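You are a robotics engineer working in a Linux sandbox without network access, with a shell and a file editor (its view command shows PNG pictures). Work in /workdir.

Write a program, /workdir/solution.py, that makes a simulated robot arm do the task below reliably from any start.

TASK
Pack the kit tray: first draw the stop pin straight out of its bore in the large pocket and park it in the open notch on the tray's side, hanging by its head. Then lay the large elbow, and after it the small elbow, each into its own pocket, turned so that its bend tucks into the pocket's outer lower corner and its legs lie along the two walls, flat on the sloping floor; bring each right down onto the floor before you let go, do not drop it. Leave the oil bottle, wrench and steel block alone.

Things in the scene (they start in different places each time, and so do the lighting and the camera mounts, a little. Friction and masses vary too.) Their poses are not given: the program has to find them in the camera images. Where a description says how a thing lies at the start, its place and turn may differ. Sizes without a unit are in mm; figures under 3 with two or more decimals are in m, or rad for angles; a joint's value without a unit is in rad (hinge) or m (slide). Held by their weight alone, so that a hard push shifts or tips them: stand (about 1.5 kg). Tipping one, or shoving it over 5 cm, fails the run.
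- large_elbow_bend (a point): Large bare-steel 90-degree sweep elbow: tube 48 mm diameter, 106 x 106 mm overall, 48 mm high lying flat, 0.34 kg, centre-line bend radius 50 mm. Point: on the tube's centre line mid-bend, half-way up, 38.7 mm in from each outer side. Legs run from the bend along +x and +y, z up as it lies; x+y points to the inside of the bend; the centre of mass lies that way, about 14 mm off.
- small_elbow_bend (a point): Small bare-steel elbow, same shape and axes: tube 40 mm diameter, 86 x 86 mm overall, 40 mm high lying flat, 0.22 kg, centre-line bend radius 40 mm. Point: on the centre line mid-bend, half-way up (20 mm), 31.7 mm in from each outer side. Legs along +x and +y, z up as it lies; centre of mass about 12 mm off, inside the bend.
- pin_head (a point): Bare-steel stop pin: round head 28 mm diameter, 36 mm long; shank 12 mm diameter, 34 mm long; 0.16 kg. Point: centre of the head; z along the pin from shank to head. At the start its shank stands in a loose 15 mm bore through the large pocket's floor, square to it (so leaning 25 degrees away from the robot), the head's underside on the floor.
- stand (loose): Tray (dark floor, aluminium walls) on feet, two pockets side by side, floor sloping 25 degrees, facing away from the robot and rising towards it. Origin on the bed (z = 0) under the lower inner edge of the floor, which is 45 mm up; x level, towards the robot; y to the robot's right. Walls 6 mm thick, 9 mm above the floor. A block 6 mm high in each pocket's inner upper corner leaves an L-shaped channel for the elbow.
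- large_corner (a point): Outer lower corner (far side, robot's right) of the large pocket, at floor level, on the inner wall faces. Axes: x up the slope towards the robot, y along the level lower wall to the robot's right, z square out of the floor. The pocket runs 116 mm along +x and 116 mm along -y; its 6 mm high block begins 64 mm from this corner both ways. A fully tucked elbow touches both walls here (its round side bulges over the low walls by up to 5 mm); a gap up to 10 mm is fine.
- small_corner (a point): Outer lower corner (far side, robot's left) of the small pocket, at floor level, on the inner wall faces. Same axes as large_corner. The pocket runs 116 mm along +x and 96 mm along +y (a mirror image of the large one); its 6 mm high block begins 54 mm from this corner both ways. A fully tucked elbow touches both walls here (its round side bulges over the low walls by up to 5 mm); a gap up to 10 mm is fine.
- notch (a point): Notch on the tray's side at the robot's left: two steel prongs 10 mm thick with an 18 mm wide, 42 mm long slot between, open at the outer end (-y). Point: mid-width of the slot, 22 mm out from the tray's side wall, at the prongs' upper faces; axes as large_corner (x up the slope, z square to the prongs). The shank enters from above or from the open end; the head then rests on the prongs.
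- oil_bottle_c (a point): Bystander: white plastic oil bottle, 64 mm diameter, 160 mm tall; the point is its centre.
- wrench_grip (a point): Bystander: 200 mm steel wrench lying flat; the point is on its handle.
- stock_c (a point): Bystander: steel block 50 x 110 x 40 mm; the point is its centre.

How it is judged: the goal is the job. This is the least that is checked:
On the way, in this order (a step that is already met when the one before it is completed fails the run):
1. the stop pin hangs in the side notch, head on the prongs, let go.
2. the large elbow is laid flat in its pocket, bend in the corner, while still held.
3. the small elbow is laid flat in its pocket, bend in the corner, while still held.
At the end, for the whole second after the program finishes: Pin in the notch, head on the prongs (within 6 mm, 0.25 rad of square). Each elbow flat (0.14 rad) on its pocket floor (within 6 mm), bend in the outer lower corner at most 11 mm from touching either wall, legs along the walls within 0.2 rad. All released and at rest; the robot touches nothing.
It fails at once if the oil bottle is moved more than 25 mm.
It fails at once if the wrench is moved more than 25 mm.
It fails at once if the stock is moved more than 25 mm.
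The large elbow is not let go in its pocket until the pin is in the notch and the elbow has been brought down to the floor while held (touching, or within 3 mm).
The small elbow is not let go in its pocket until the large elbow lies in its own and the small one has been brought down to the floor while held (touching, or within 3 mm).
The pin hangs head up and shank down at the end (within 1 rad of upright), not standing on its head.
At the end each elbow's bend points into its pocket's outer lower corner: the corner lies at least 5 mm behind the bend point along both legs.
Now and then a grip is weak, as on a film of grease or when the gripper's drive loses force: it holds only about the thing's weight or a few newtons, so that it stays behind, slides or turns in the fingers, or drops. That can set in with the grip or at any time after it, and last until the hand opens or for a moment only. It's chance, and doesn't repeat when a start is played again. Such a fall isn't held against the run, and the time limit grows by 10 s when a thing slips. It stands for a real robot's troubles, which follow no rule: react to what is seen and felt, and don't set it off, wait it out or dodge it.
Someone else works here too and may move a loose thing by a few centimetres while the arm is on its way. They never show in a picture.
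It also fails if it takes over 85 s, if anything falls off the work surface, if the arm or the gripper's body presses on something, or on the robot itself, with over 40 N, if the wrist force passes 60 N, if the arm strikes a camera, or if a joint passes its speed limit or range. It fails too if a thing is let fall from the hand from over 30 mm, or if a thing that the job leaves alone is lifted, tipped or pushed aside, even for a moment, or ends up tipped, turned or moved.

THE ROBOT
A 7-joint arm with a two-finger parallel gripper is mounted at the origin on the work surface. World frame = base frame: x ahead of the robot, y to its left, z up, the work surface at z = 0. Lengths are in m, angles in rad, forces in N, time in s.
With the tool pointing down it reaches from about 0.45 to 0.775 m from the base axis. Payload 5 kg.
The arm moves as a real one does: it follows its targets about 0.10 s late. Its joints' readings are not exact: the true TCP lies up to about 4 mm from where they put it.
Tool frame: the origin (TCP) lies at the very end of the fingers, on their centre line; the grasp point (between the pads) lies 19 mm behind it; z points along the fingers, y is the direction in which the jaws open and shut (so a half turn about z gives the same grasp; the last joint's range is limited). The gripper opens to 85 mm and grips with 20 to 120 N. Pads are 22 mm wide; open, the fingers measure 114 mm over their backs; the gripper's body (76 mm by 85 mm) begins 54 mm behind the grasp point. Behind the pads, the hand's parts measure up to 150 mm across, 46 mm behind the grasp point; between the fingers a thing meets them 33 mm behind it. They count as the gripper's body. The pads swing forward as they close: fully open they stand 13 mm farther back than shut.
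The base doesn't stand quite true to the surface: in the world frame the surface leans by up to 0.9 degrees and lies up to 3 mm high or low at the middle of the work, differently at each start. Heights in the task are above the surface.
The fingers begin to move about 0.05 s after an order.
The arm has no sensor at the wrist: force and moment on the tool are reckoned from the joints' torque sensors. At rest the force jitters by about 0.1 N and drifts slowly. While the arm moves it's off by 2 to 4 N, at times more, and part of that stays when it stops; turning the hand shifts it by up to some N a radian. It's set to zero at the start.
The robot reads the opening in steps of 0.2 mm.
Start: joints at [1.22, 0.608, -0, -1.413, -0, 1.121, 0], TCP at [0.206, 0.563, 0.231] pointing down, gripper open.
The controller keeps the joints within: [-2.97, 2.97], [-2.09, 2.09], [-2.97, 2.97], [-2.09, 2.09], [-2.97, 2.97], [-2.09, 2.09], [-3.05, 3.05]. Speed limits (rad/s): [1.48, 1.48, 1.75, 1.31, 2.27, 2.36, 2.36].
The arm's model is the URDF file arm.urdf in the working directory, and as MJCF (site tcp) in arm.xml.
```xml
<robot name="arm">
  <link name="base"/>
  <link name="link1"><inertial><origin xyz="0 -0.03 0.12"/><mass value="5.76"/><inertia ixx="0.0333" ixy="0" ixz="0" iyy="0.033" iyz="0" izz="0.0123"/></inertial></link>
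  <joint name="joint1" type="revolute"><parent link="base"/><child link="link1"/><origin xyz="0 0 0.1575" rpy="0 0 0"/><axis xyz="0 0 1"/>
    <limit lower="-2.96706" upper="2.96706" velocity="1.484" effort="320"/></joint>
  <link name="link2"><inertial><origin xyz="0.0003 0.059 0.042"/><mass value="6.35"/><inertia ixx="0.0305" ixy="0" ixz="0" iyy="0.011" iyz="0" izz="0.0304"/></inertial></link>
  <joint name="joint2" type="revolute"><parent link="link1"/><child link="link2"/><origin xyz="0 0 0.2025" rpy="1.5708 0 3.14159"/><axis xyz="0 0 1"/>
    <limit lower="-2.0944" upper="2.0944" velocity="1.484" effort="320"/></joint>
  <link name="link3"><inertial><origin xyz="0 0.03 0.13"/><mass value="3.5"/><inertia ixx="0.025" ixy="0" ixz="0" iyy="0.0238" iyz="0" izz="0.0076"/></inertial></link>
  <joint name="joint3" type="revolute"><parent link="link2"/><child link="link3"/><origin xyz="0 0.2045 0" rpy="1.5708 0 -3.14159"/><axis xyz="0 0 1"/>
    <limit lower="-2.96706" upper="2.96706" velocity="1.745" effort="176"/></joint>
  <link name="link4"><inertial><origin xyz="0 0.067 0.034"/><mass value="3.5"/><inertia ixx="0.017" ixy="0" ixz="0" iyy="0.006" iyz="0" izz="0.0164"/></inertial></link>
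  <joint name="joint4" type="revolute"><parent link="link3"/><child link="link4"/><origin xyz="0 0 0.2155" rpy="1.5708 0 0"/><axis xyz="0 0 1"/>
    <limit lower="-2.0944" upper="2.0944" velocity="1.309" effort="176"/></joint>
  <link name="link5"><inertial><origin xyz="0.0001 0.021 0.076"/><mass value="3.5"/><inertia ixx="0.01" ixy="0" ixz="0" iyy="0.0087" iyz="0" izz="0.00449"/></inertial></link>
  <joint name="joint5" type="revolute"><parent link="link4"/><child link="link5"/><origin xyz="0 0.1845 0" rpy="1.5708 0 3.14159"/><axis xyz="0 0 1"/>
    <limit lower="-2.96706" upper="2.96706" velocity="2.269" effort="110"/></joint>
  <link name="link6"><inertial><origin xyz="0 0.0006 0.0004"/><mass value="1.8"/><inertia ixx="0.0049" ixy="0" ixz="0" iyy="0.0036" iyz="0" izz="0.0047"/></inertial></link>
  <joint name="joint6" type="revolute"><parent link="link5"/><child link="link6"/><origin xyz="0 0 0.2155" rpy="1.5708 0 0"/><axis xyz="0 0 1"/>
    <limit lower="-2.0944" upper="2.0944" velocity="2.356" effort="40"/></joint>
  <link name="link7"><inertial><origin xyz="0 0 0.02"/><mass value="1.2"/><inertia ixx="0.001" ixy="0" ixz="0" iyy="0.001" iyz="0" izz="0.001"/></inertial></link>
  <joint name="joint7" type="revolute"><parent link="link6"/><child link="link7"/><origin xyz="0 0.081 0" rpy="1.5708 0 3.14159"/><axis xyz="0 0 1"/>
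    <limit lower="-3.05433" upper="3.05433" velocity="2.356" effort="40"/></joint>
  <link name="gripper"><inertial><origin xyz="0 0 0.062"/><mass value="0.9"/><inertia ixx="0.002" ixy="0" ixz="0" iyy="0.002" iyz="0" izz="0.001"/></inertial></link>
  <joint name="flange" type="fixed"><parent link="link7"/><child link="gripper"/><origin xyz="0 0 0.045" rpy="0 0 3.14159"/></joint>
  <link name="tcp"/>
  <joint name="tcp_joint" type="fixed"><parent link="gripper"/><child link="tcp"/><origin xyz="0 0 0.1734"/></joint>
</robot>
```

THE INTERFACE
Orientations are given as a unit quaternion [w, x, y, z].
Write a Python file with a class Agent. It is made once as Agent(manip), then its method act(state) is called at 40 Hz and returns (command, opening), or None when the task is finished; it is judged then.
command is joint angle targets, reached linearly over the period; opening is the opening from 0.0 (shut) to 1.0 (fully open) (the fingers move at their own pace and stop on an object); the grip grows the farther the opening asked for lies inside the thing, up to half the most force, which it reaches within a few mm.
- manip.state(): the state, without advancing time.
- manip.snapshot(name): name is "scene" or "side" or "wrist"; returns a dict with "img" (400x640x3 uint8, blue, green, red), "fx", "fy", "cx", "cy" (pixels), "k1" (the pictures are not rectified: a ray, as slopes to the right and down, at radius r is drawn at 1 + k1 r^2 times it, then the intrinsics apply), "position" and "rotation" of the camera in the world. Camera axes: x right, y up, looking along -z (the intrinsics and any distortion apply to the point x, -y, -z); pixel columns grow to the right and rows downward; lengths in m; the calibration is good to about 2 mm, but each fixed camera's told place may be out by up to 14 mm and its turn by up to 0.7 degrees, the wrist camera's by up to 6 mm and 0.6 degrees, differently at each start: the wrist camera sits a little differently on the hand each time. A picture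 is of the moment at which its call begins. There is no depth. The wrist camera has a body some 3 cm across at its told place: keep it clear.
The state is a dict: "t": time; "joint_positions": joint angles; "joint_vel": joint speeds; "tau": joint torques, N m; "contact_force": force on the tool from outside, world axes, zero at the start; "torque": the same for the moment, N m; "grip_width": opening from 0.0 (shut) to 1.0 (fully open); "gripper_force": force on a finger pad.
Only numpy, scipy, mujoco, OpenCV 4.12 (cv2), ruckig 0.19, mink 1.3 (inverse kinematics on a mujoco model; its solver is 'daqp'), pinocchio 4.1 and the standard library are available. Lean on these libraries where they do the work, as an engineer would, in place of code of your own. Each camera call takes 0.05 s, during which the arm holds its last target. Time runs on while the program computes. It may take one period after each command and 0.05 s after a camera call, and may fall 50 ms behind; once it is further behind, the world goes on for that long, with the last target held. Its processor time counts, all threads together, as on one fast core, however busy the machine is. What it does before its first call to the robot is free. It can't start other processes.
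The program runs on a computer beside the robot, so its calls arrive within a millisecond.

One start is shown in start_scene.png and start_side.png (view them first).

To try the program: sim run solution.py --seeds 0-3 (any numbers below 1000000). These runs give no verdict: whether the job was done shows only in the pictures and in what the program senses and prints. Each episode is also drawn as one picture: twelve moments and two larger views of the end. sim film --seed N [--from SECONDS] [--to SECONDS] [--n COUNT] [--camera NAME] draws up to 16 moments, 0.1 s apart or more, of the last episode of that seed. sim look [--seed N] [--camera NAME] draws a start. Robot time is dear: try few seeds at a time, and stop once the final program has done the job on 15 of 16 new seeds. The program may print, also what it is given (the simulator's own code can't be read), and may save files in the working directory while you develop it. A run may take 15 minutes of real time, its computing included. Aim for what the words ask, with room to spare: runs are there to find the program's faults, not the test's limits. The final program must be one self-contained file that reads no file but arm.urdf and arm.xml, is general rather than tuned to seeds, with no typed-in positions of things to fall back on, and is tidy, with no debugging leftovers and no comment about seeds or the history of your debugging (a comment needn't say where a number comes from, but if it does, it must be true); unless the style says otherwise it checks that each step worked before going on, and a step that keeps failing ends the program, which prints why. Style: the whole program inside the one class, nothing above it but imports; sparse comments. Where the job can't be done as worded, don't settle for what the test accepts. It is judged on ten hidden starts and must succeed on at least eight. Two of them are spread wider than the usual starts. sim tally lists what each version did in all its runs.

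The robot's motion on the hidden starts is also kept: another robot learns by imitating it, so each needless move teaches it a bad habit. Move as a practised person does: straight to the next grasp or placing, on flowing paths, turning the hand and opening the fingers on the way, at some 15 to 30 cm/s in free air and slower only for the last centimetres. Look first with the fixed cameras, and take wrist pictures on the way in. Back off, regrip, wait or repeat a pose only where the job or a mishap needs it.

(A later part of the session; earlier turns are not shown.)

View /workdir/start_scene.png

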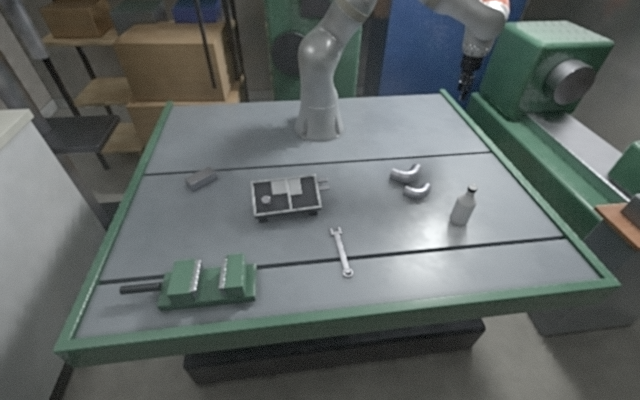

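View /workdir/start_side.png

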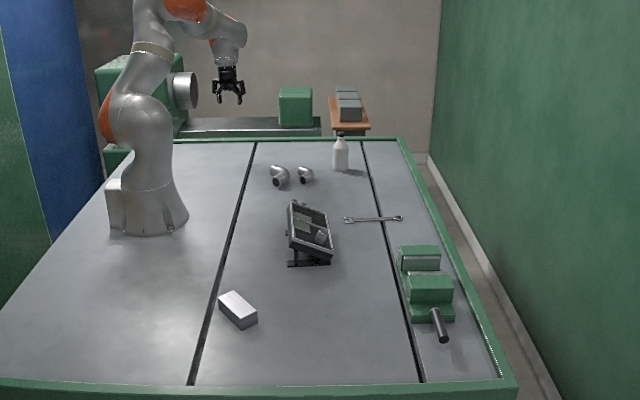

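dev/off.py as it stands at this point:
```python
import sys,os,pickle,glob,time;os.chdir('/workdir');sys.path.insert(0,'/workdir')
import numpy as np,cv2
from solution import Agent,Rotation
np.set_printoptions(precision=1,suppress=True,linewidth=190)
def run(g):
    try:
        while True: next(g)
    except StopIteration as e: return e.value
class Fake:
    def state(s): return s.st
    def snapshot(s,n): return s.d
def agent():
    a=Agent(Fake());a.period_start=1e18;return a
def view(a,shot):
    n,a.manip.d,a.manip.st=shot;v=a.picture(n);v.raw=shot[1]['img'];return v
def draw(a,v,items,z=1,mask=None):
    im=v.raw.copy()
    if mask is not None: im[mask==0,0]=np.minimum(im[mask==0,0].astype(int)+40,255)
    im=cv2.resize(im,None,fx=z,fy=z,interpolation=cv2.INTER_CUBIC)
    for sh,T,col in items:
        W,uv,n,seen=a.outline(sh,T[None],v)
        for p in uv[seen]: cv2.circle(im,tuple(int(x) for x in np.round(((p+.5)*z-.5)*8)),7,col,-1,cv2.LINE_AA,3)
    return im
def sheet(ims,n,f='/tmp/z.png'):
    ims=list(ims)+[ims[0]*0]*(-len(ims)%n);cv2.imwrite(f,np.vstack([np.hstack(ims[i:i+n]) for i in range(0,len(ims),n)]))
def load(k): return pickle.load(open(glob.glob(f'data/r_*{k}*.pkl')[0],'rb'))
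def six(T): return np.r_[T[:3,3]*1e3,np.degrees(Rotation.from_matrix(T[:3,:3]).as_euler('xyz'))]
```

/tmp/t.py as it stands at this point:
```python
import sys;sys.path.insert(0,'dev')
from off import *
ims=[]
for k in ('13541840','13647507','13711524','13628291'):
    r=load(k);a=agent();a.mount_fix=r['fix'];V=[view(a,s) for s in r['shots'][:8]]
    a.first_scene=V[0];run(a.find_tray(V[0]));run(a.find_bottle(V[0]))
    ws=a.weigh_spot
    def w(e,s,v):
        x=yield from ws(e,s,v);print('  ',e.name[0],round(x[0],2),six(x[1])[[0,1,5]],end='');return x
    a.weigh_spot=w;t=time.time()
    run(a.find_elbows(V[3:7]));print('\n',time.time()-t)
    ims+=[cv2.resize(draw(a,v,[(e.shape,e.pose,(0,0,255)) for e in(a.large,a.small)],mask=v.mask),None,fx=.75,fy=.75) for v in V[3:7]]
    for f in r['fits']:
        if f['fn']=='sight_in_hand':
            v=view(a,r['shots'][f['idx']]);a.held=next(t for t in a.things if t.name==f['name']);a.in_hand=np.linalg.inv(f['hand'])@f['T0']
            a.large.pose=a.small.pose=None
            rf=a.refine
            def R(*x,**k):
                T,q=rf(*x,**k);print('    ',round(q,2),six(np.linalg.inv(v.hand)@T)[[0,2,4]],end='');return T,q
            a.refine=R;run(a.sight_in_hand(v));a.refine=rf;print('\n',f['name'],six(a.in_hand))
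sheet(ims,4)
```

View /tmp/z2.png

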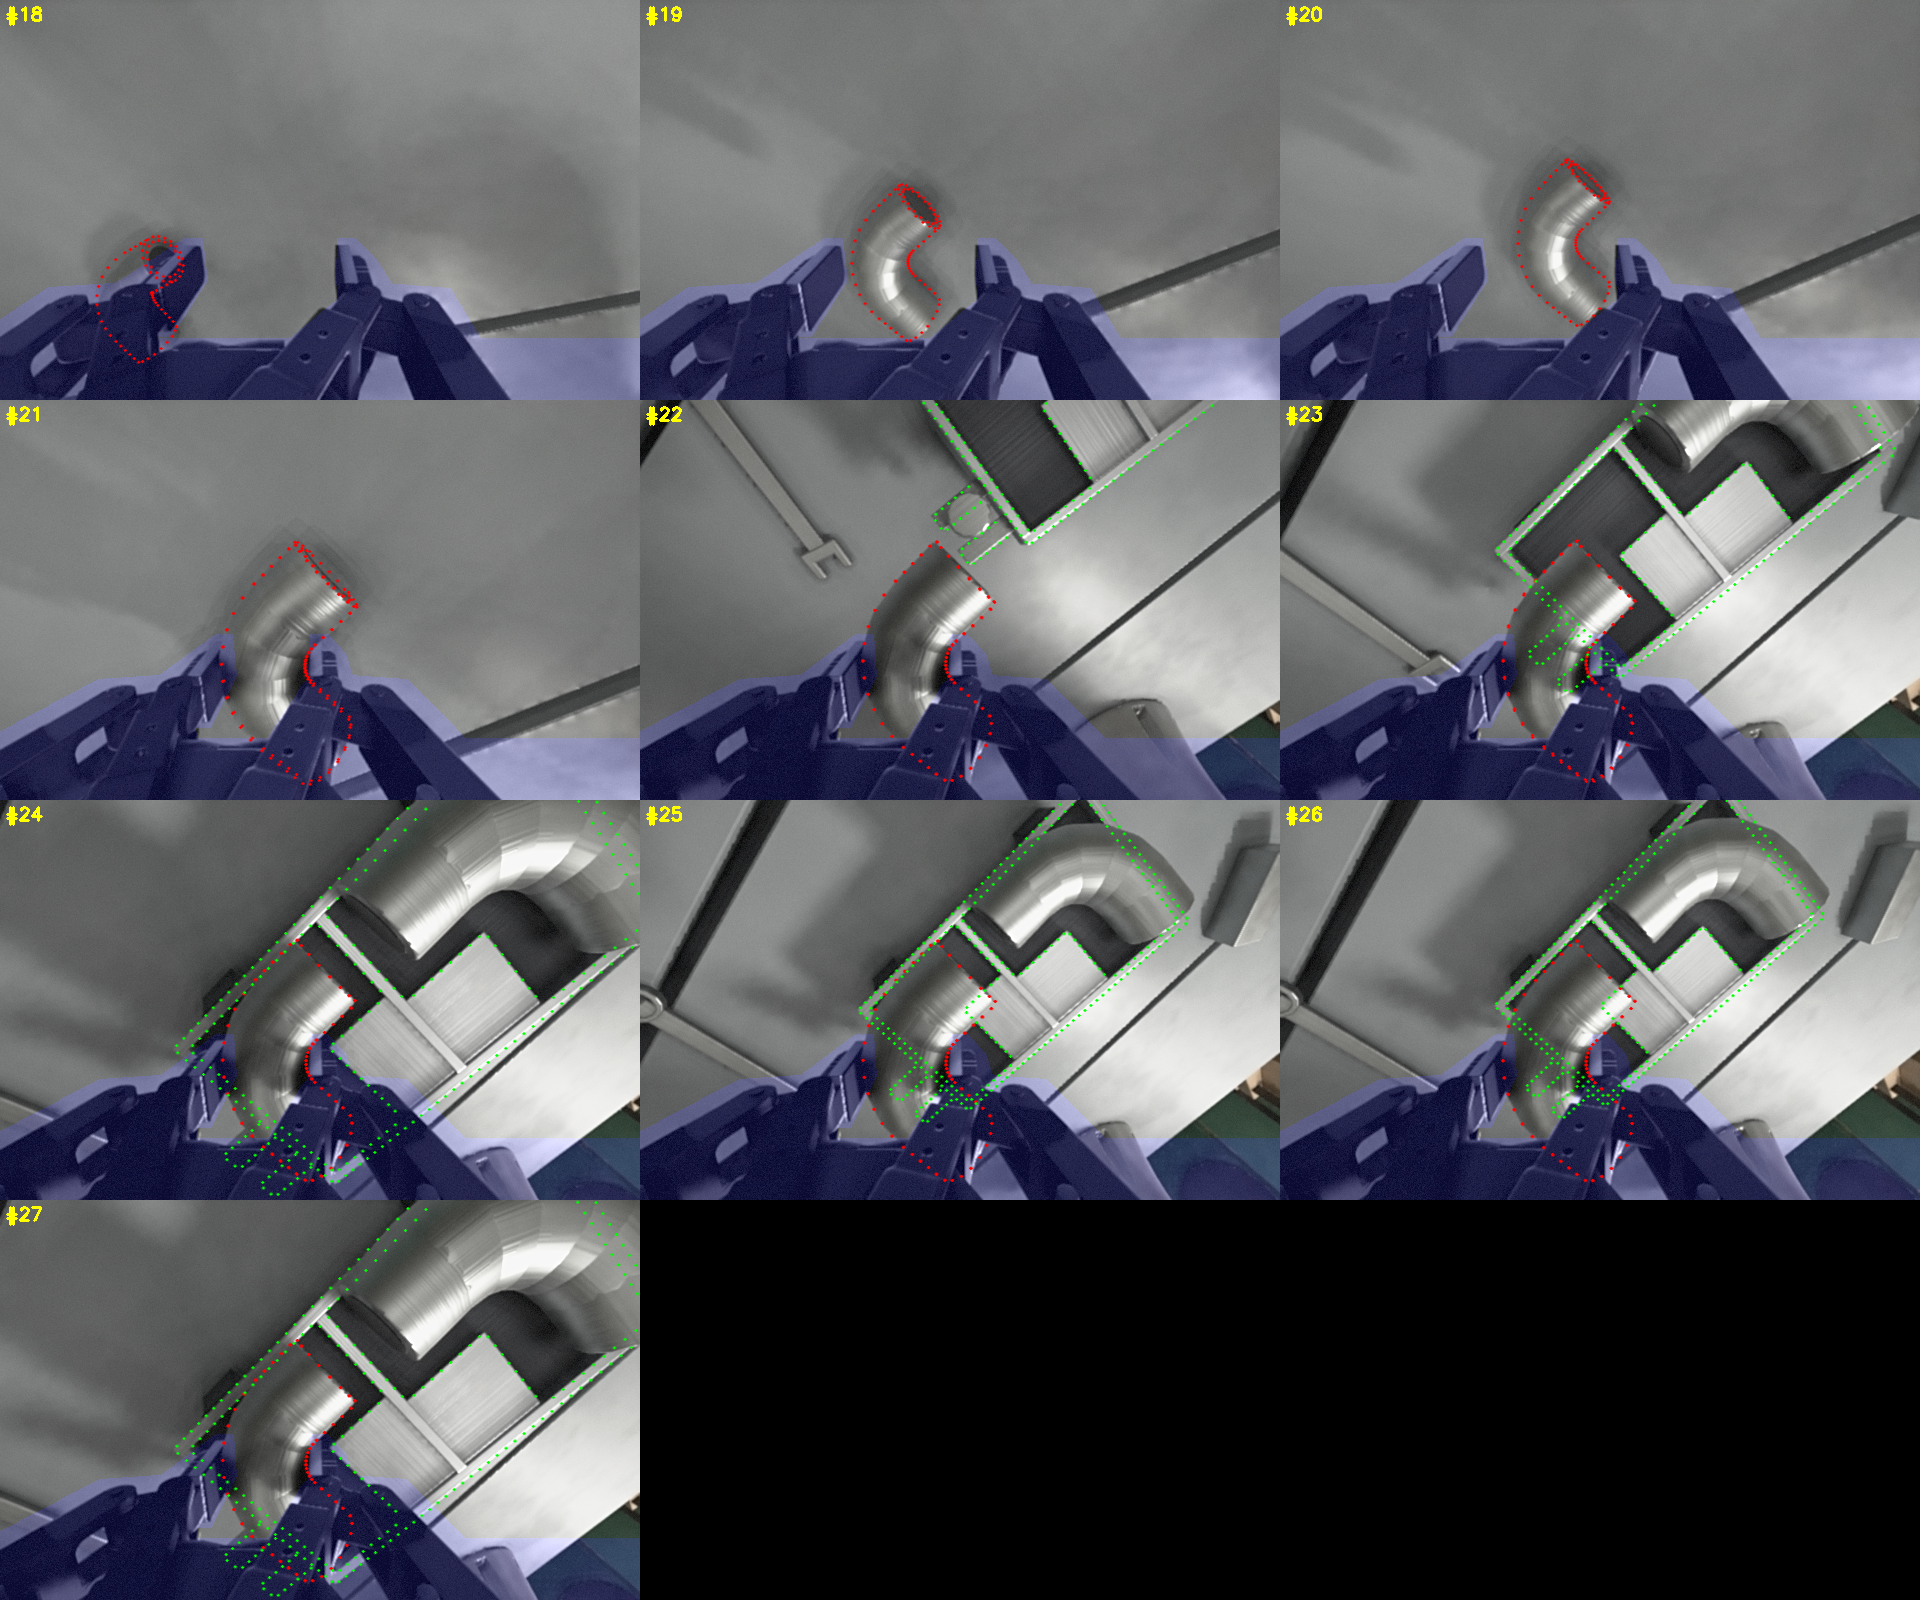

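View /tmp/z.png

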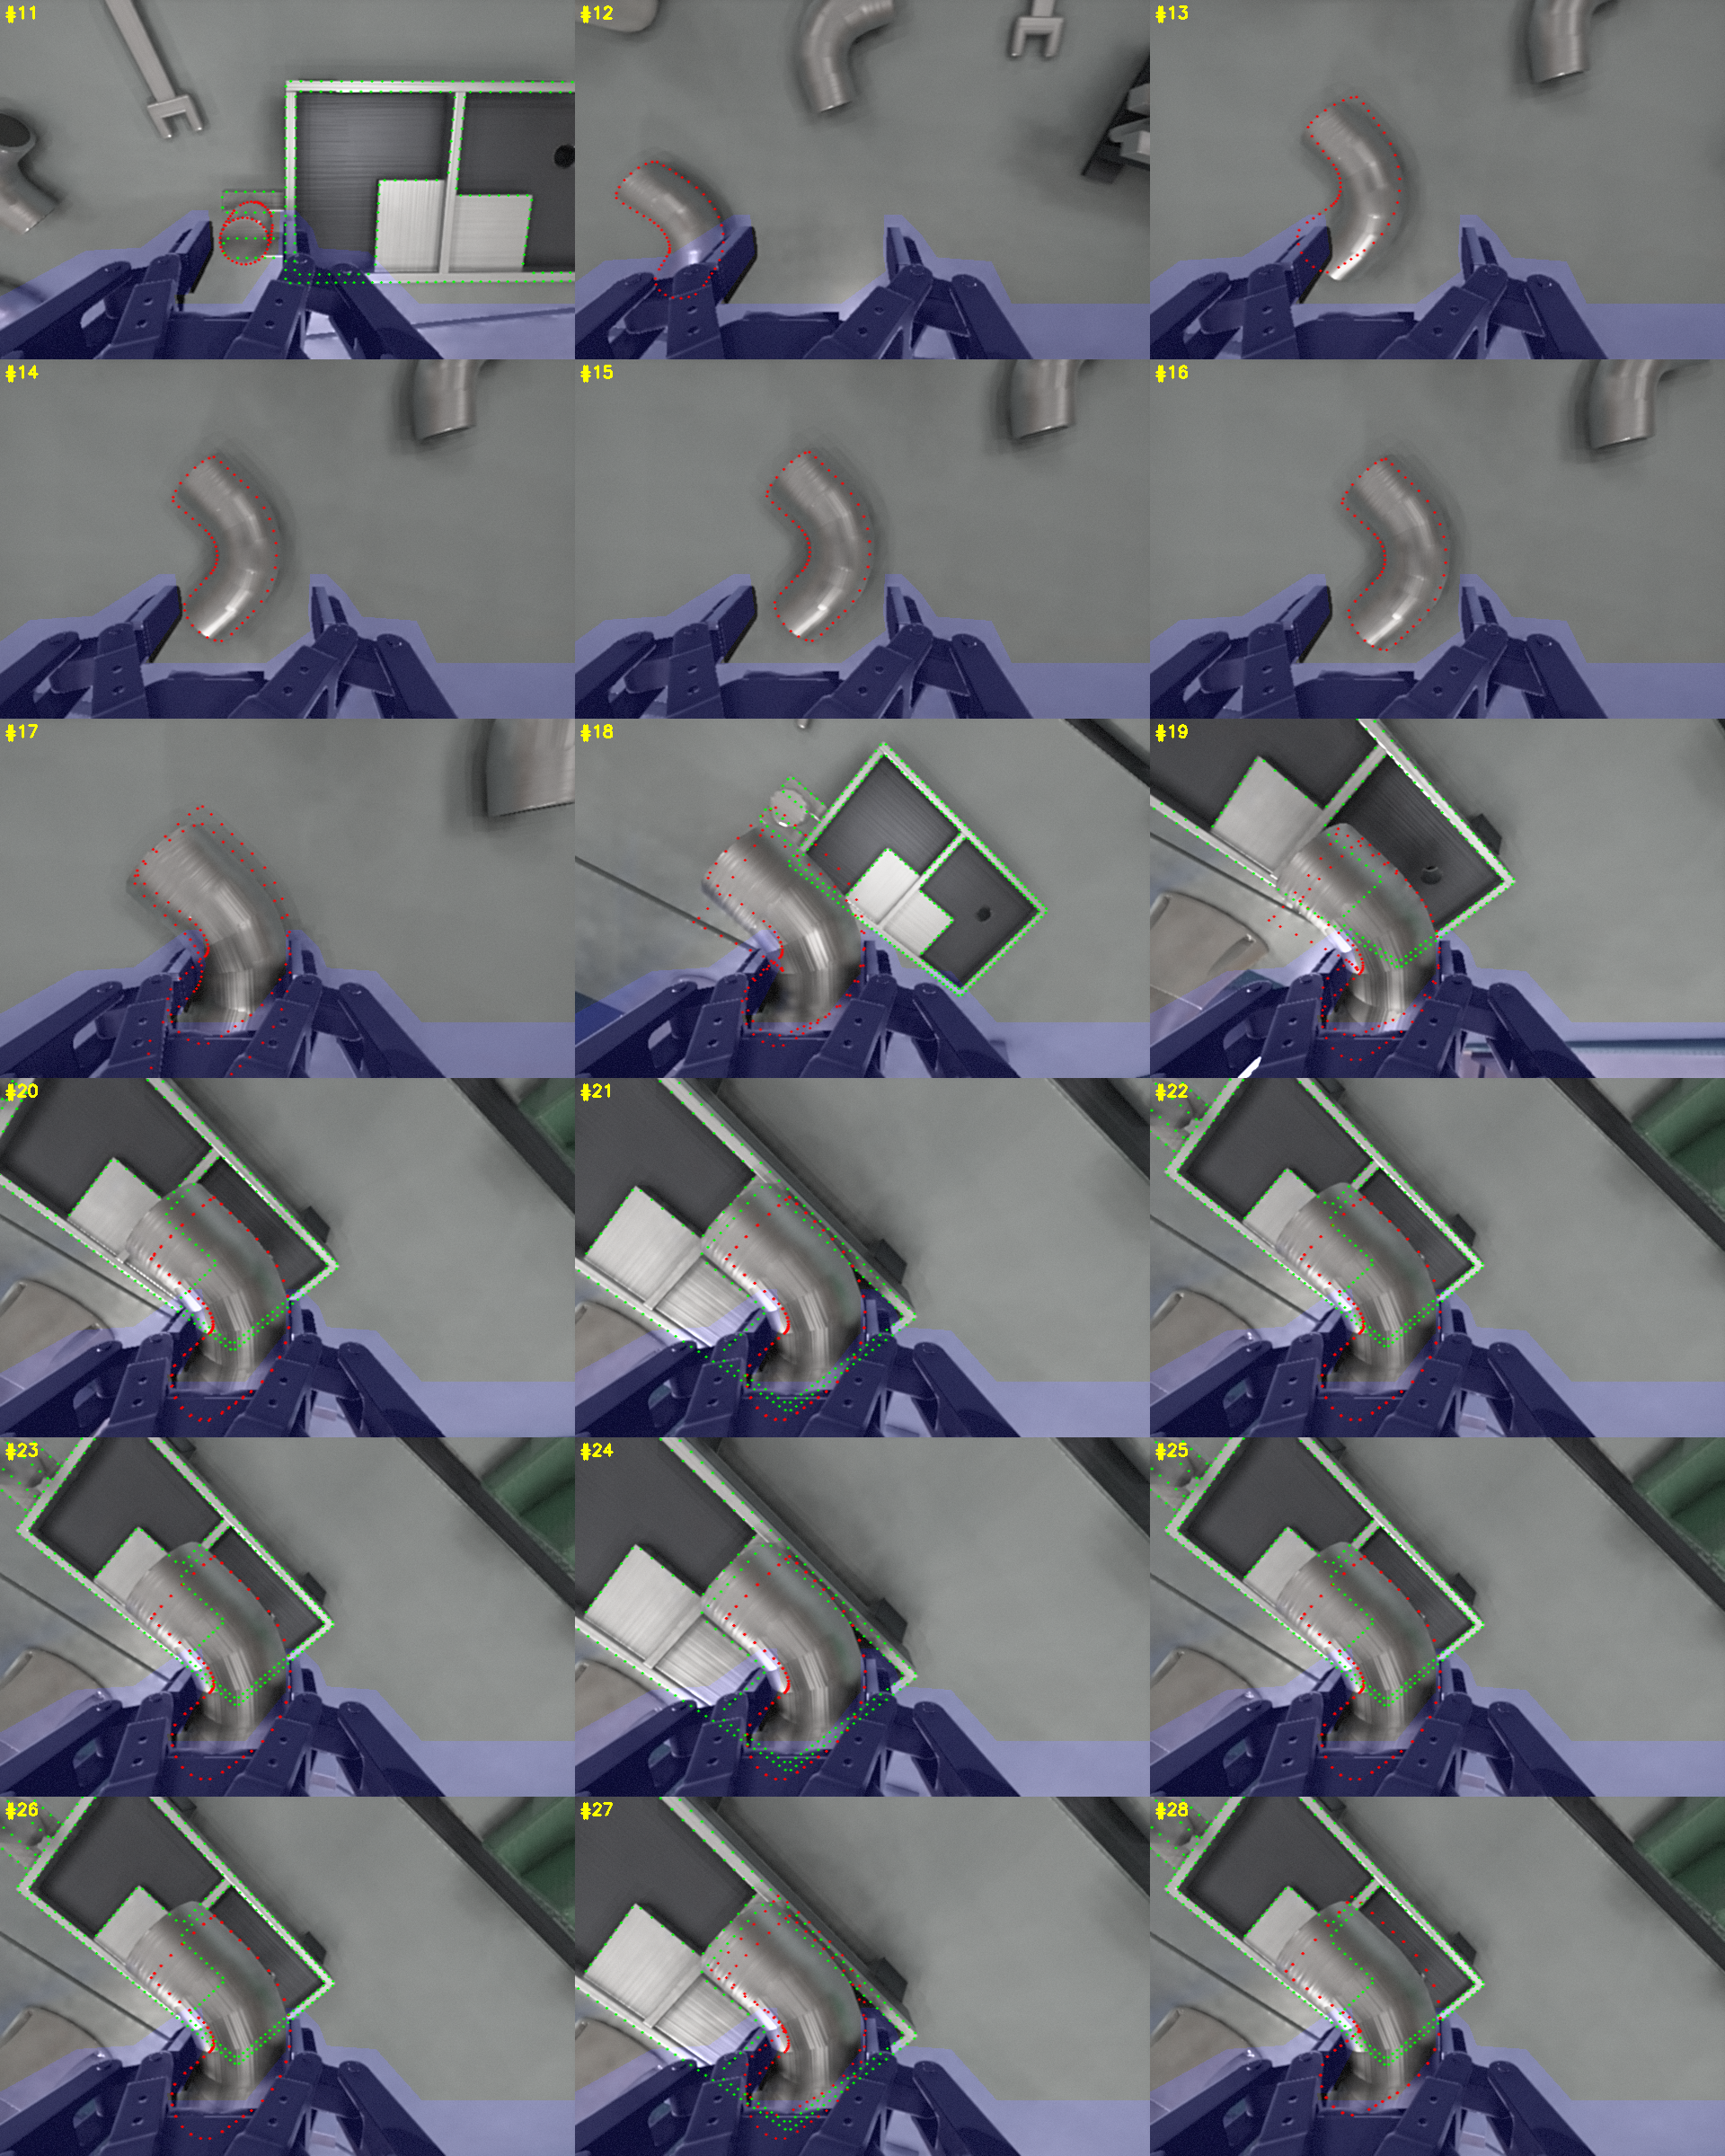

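```bash
cd /workdir; cat > /tmp/t.py <<'E'
import sys;sys.path.insert(0,'dev')
from off import *
ims=[]
for k in ('13647507','13711524','13587115','13610574','13905246','13541840'):
    r=load(k);a=agent();a.mount_fix=r['fix']
    for nm,e in(('large elbow',a.large),('small elbow',a.small)):
        f=[f for f in r['fits'] if f['name']==nm and f.get('by')=='fit_near'][-1]
        v=view(a,r['shots'][f['idx']]);T=np.linalg.inv(f['tray'])@f['T'];print(k,nm,six(T),round(f['q'],2),end=' ')
        T[2,3]=e.radius;T,q=a.refine(e.shape,f['tray']@T,v,(.01,.01,1e-5,1e-4,1e-4,.1),axes=f['tray'][:3,:3]);print(six(np.linalg.inv(f['tray'])@T),round(q,2))
        u=a.outline(e.shape,T[None],v)[1][0].mean(0);z=3
        ims.append(cv2.getRectSubPix(draw(a,v,[(e.shape,T,(0,0,255))],z),(600,800),tuple(u*z-(0,60))))
    for f in r['fits']:
        if f.get('by')=='fit_near' and f['name']!='pin' and f['T'][2,3]<.04: print('    ',f['name'],six(f['T']),round(f['q'],2),'tray',six(f['tray'])[2:5])
    for i,(st,c,ph,_,tray) in enumerate(r['log'][1:]):
        if ph.endswith('let_go') and not r['log'][i][2].endswith('let_go'): a.state=st;print('   contact',six(np.linalg.inv(tray)@a.hand())[:3],[six(n[3]) for n in r['inhand'] if r['shots'][n[0]][2]['t']<st['t']][-1])
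sheet(ims[:6],3)
E
python /tmp/t.py
```

View /tmp/z.png

```text
13647507 large elbow [  29.7   71.3   24.2   -0.     0.1 -130.2] 0.48 [  30.7   72.7   24.    -0.     0.1 -131.5] 0.52
13647507 small elbow [ 26.9 -78.8  20.8  -0.    0.  -46.8] 0.48 [ 26.9 -78.7  20.   -0.    0.  -46.5] 0.48
     large elbow [671.1  71.5  22.1   0.1  -0.1  51. ] 0.43 tray [ 45.    0.3 -25.4]
     large elbow [669.8  71.2  21.    0.1  -0.1  50.4] 0.5 tray [ 45.    0.3 -25.4]
     small elbow [470.9 350.   19.4  -0.   -0.  138. ] 0.37 tray [ 44.    0.3 -25.4]
     small elbow [470.6 349.2  17.9  -0.   -0.  137.5] 0.51 tray [ 44.    0.3 -25.4]
   contact [  85.9 -136.5   17.6] [   0.4   -1.     2.8 -179.6    2.1 -180. ]
   contact [36.1 72.1  7.1] [ -0.5   0.9 -15.3 179.9  -0.2  -0.4]
   contact [ 31.9 -78.4   7.2] [ -0.5   0.5 -12.9 179.7  -1.9  -1.7]
13711524 large elbow [  32.    72.8   23.6   -0.    -0.  -133.1] 0.44 [  31.4   73.    24.    -0.    -0.  -132.5] 0.46
13711524 small elbow [ 26.6 -78.5  20.9  -0.    0.  -47.5] 0.59 [ 26.6 -78.3  20.   -0.    0.  -47.3] 0.58
     large elbow [580.   89.   23.6  -0.1   0.   23.6] 0.44 tray [ 48.1   0.5 -25.4]
     large elbow [580.   88.5  23.8  -0.1   0.1  24.3] 0.51 tray [ 48.1   0.5 -25.4]
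     small elbow [540.6 265.7  20.    0.    0.  106.2] 0.49 tray [ 47.6   0.5 -25.6]
     small elbow [540.6 265.6  20.   -0.    0.  106. ] 0.46 tray [ 47.6   0.5 -25.6]
   contact [  87.3 -136.3   16.2] [   1.9   -0.7    0.5  179.4   -6.1 -180. ]
   contact [36.7 72.6  6.4] [  0.3   0.9 -16.6 179.9   0.   -0.1]
   contact [ 32.3 -78.1   8.4] [ -0.6   0.9 -12.5 179.7  -1.7  -1. ]
13587115 large elbow [  31.6   72.7   25.2   -0.    -0.  -133.3] 0.48 [  31.    72.5   24.    -0.    -0.  -132. ] 0.42
13587115 small elbow [ 27.3 -78.2  20.4  -0.   -0.  -47.3] 0.58 [ 27.3 -78.3  20.   -0.   -0.  -47.5] 0.57
     large elbow [452.6 401.4  25.6  -0.    0.    5.6] 0.59 tray [ 42.5  -0.2 -25. ]
     large elbow [450.7 400.1  26.5  -0.    0.    4.9] 0.58 tray [ 42.5  -0.2 -25. ]
     small elbow [ 512.6  138.7   19.8   -0.1   -0.1 -178. ] 0.55 tray [ 40.9  -0.4 -25.1]
     small elbow [ 511.   139.4   19.6   -0.1   -0.2 -178.6] 0.55 tray [ 40.9  -0.4 -25.1]
   contact [  86.  -136.5   12.7] [  0.5  -0.5  -5.3 179.8   0.5 180. ]
   contact [36.1 71.7  6.5] [  -0.8    1.2  -16.9 -179.9    0.2    0.1]
   contact [ 31.3 -76.8   7.7] [  -0.6   -1.2  -12.4 -180.    -0.1 -179.8]
13610574 large elbow [  30.4   70.6   25.4    0.     0.  -129.9] 0.53 [  30.2   70.7   24.     0.     0.  -130.3] 0.44
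13610574 small elbow [ 27.3 -78.3  20.8  -0.   -0.  -46.9] 0.56 [ 27.2 -78.5  20.   -0.   -0.  -47.1] 0.53
     large elbow [410.5 449.2  23.9  -0.   -0.   94.2] 0.43 tray [ 47.    0.1 -25.6]
     large elbow [410.5 446.5  25.6  -0.   -0.1  93.8] 0.43 tray [ 47.    0.1 -25.6]
     small elbow [542.2 304.1  17.4  -0.   -0.  148.9] 0.36 tray [ 45.   -0.  -25.4]
     small elbow [551.4 273.2  20.1  -0.   -0.1 167.4] 0.4 tray [ 45.   -0.  -25.4]
     small elbow [551.  272.2  21.9  -0.   -0.1 168. ] 0.43 tray [ 45.   -0.  -25.4]
   contact [  86.2 -136.9   12.3] [   0.9   -0.2   -6.6 -179.8    1.5 -180. ]
   contact [36.4 71.2  5.4] [   0.9   -1.8  -17.5 -179.9   -0.   179.6]
   contact [ 32.2 -77.2   7.9] [   0.3   -1.5  -12.1  179.8    0.3 -179.3]
13905246 large elbow [  28.8   70.3   25.2   -0.    -0.  -129.4] 0.52 [  30.    71.3   24.    -0.    -0.  -130.2] 0.53
13905246 small elbow [ 24.8 -75.4  20.4  -0.   -0.  -51.3] 0.47 [ 24.8 -75.5  20.   -0.   -0.  -51.3] 0.44
     large elbow [393.5 176.3  23.6   0.    0.   -1.2] 0.43 tray [ 46.7   0.8 -25.3]
     large elbow [400.9 189.8  22.4  -0.    0.   -1. ] 0.33 tray [ 46.7   0.8 -25.3]
     large elbow [401.  189.4  22.4  -0.    0.1  -0.8] 0.43 tray [ 46.7   0.8 -25.3]
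     small elbow [462.5 305.7  17.7  -0.   -0.  146. ] 0.46 tray [ 44.2   0.8 -25.3]
     small elbow [460.4 306.7  16.7  -0.   -0.  146.5] 0.37 tray [ 44.2   0.8 -25.3]
   contact [  85.5 -136.6   10.8] [  -0.    -0.4   -6.1  180.    -0.1 -180. ]
   contact [37.5 73.1 10.4] [ -0.4   1.  -14.9 179.3   6.2  -0.8]
   contact [ 32.8 -78.    5.7] [   1.1   -1.4  -13.4 -180.    -1.1 -178. ]
13541840 large elbow [  32.    72.5   24.8    0.    -0.1 -133.8] 0.44 [  30.8   71.5   24.     0.    -0.1 -131.3] 0.4
13541840 small elbow [ 27.5 -78.6  22.   -0.    0.1 -46.2] 0.54 [ 27.5 -78.8  20.   -0.    0.1 -47. ] 0.53
     large elbow [504.1 378.7  22.1   0.   -0.   59. ] 0.53 tray [ 41.3  -0.1 -24.4]
     large elbow [502.1 378.2  20.1  -0.   -0.   58. ] 0.41 tray [ 41.3  -0.1 -24.4]
     small elbow [ 645.4  108.1   20.7    0.     0.  -158. ] 0.48 tray [ 40.9   0.1 -24.6]
     small elbow [ 644.   110.1   18.3    0.1    0.1 -158.5] 0.47 tray [ 40.9   0.1 -24.6]
   contact [  85.6 -136.6   11.7] [   0.    -0.3   -5.6  179.7   -0.7 -180. ]
   contact [35.7 71.6  9.1] [ -0.5   0.8 -15.2 179.5  -2.3  -0.4]
   contact [ 31.8 -77.1  16.5] [   0.5   -1.1   -6.5  178.2    3.5 -179.9]
```

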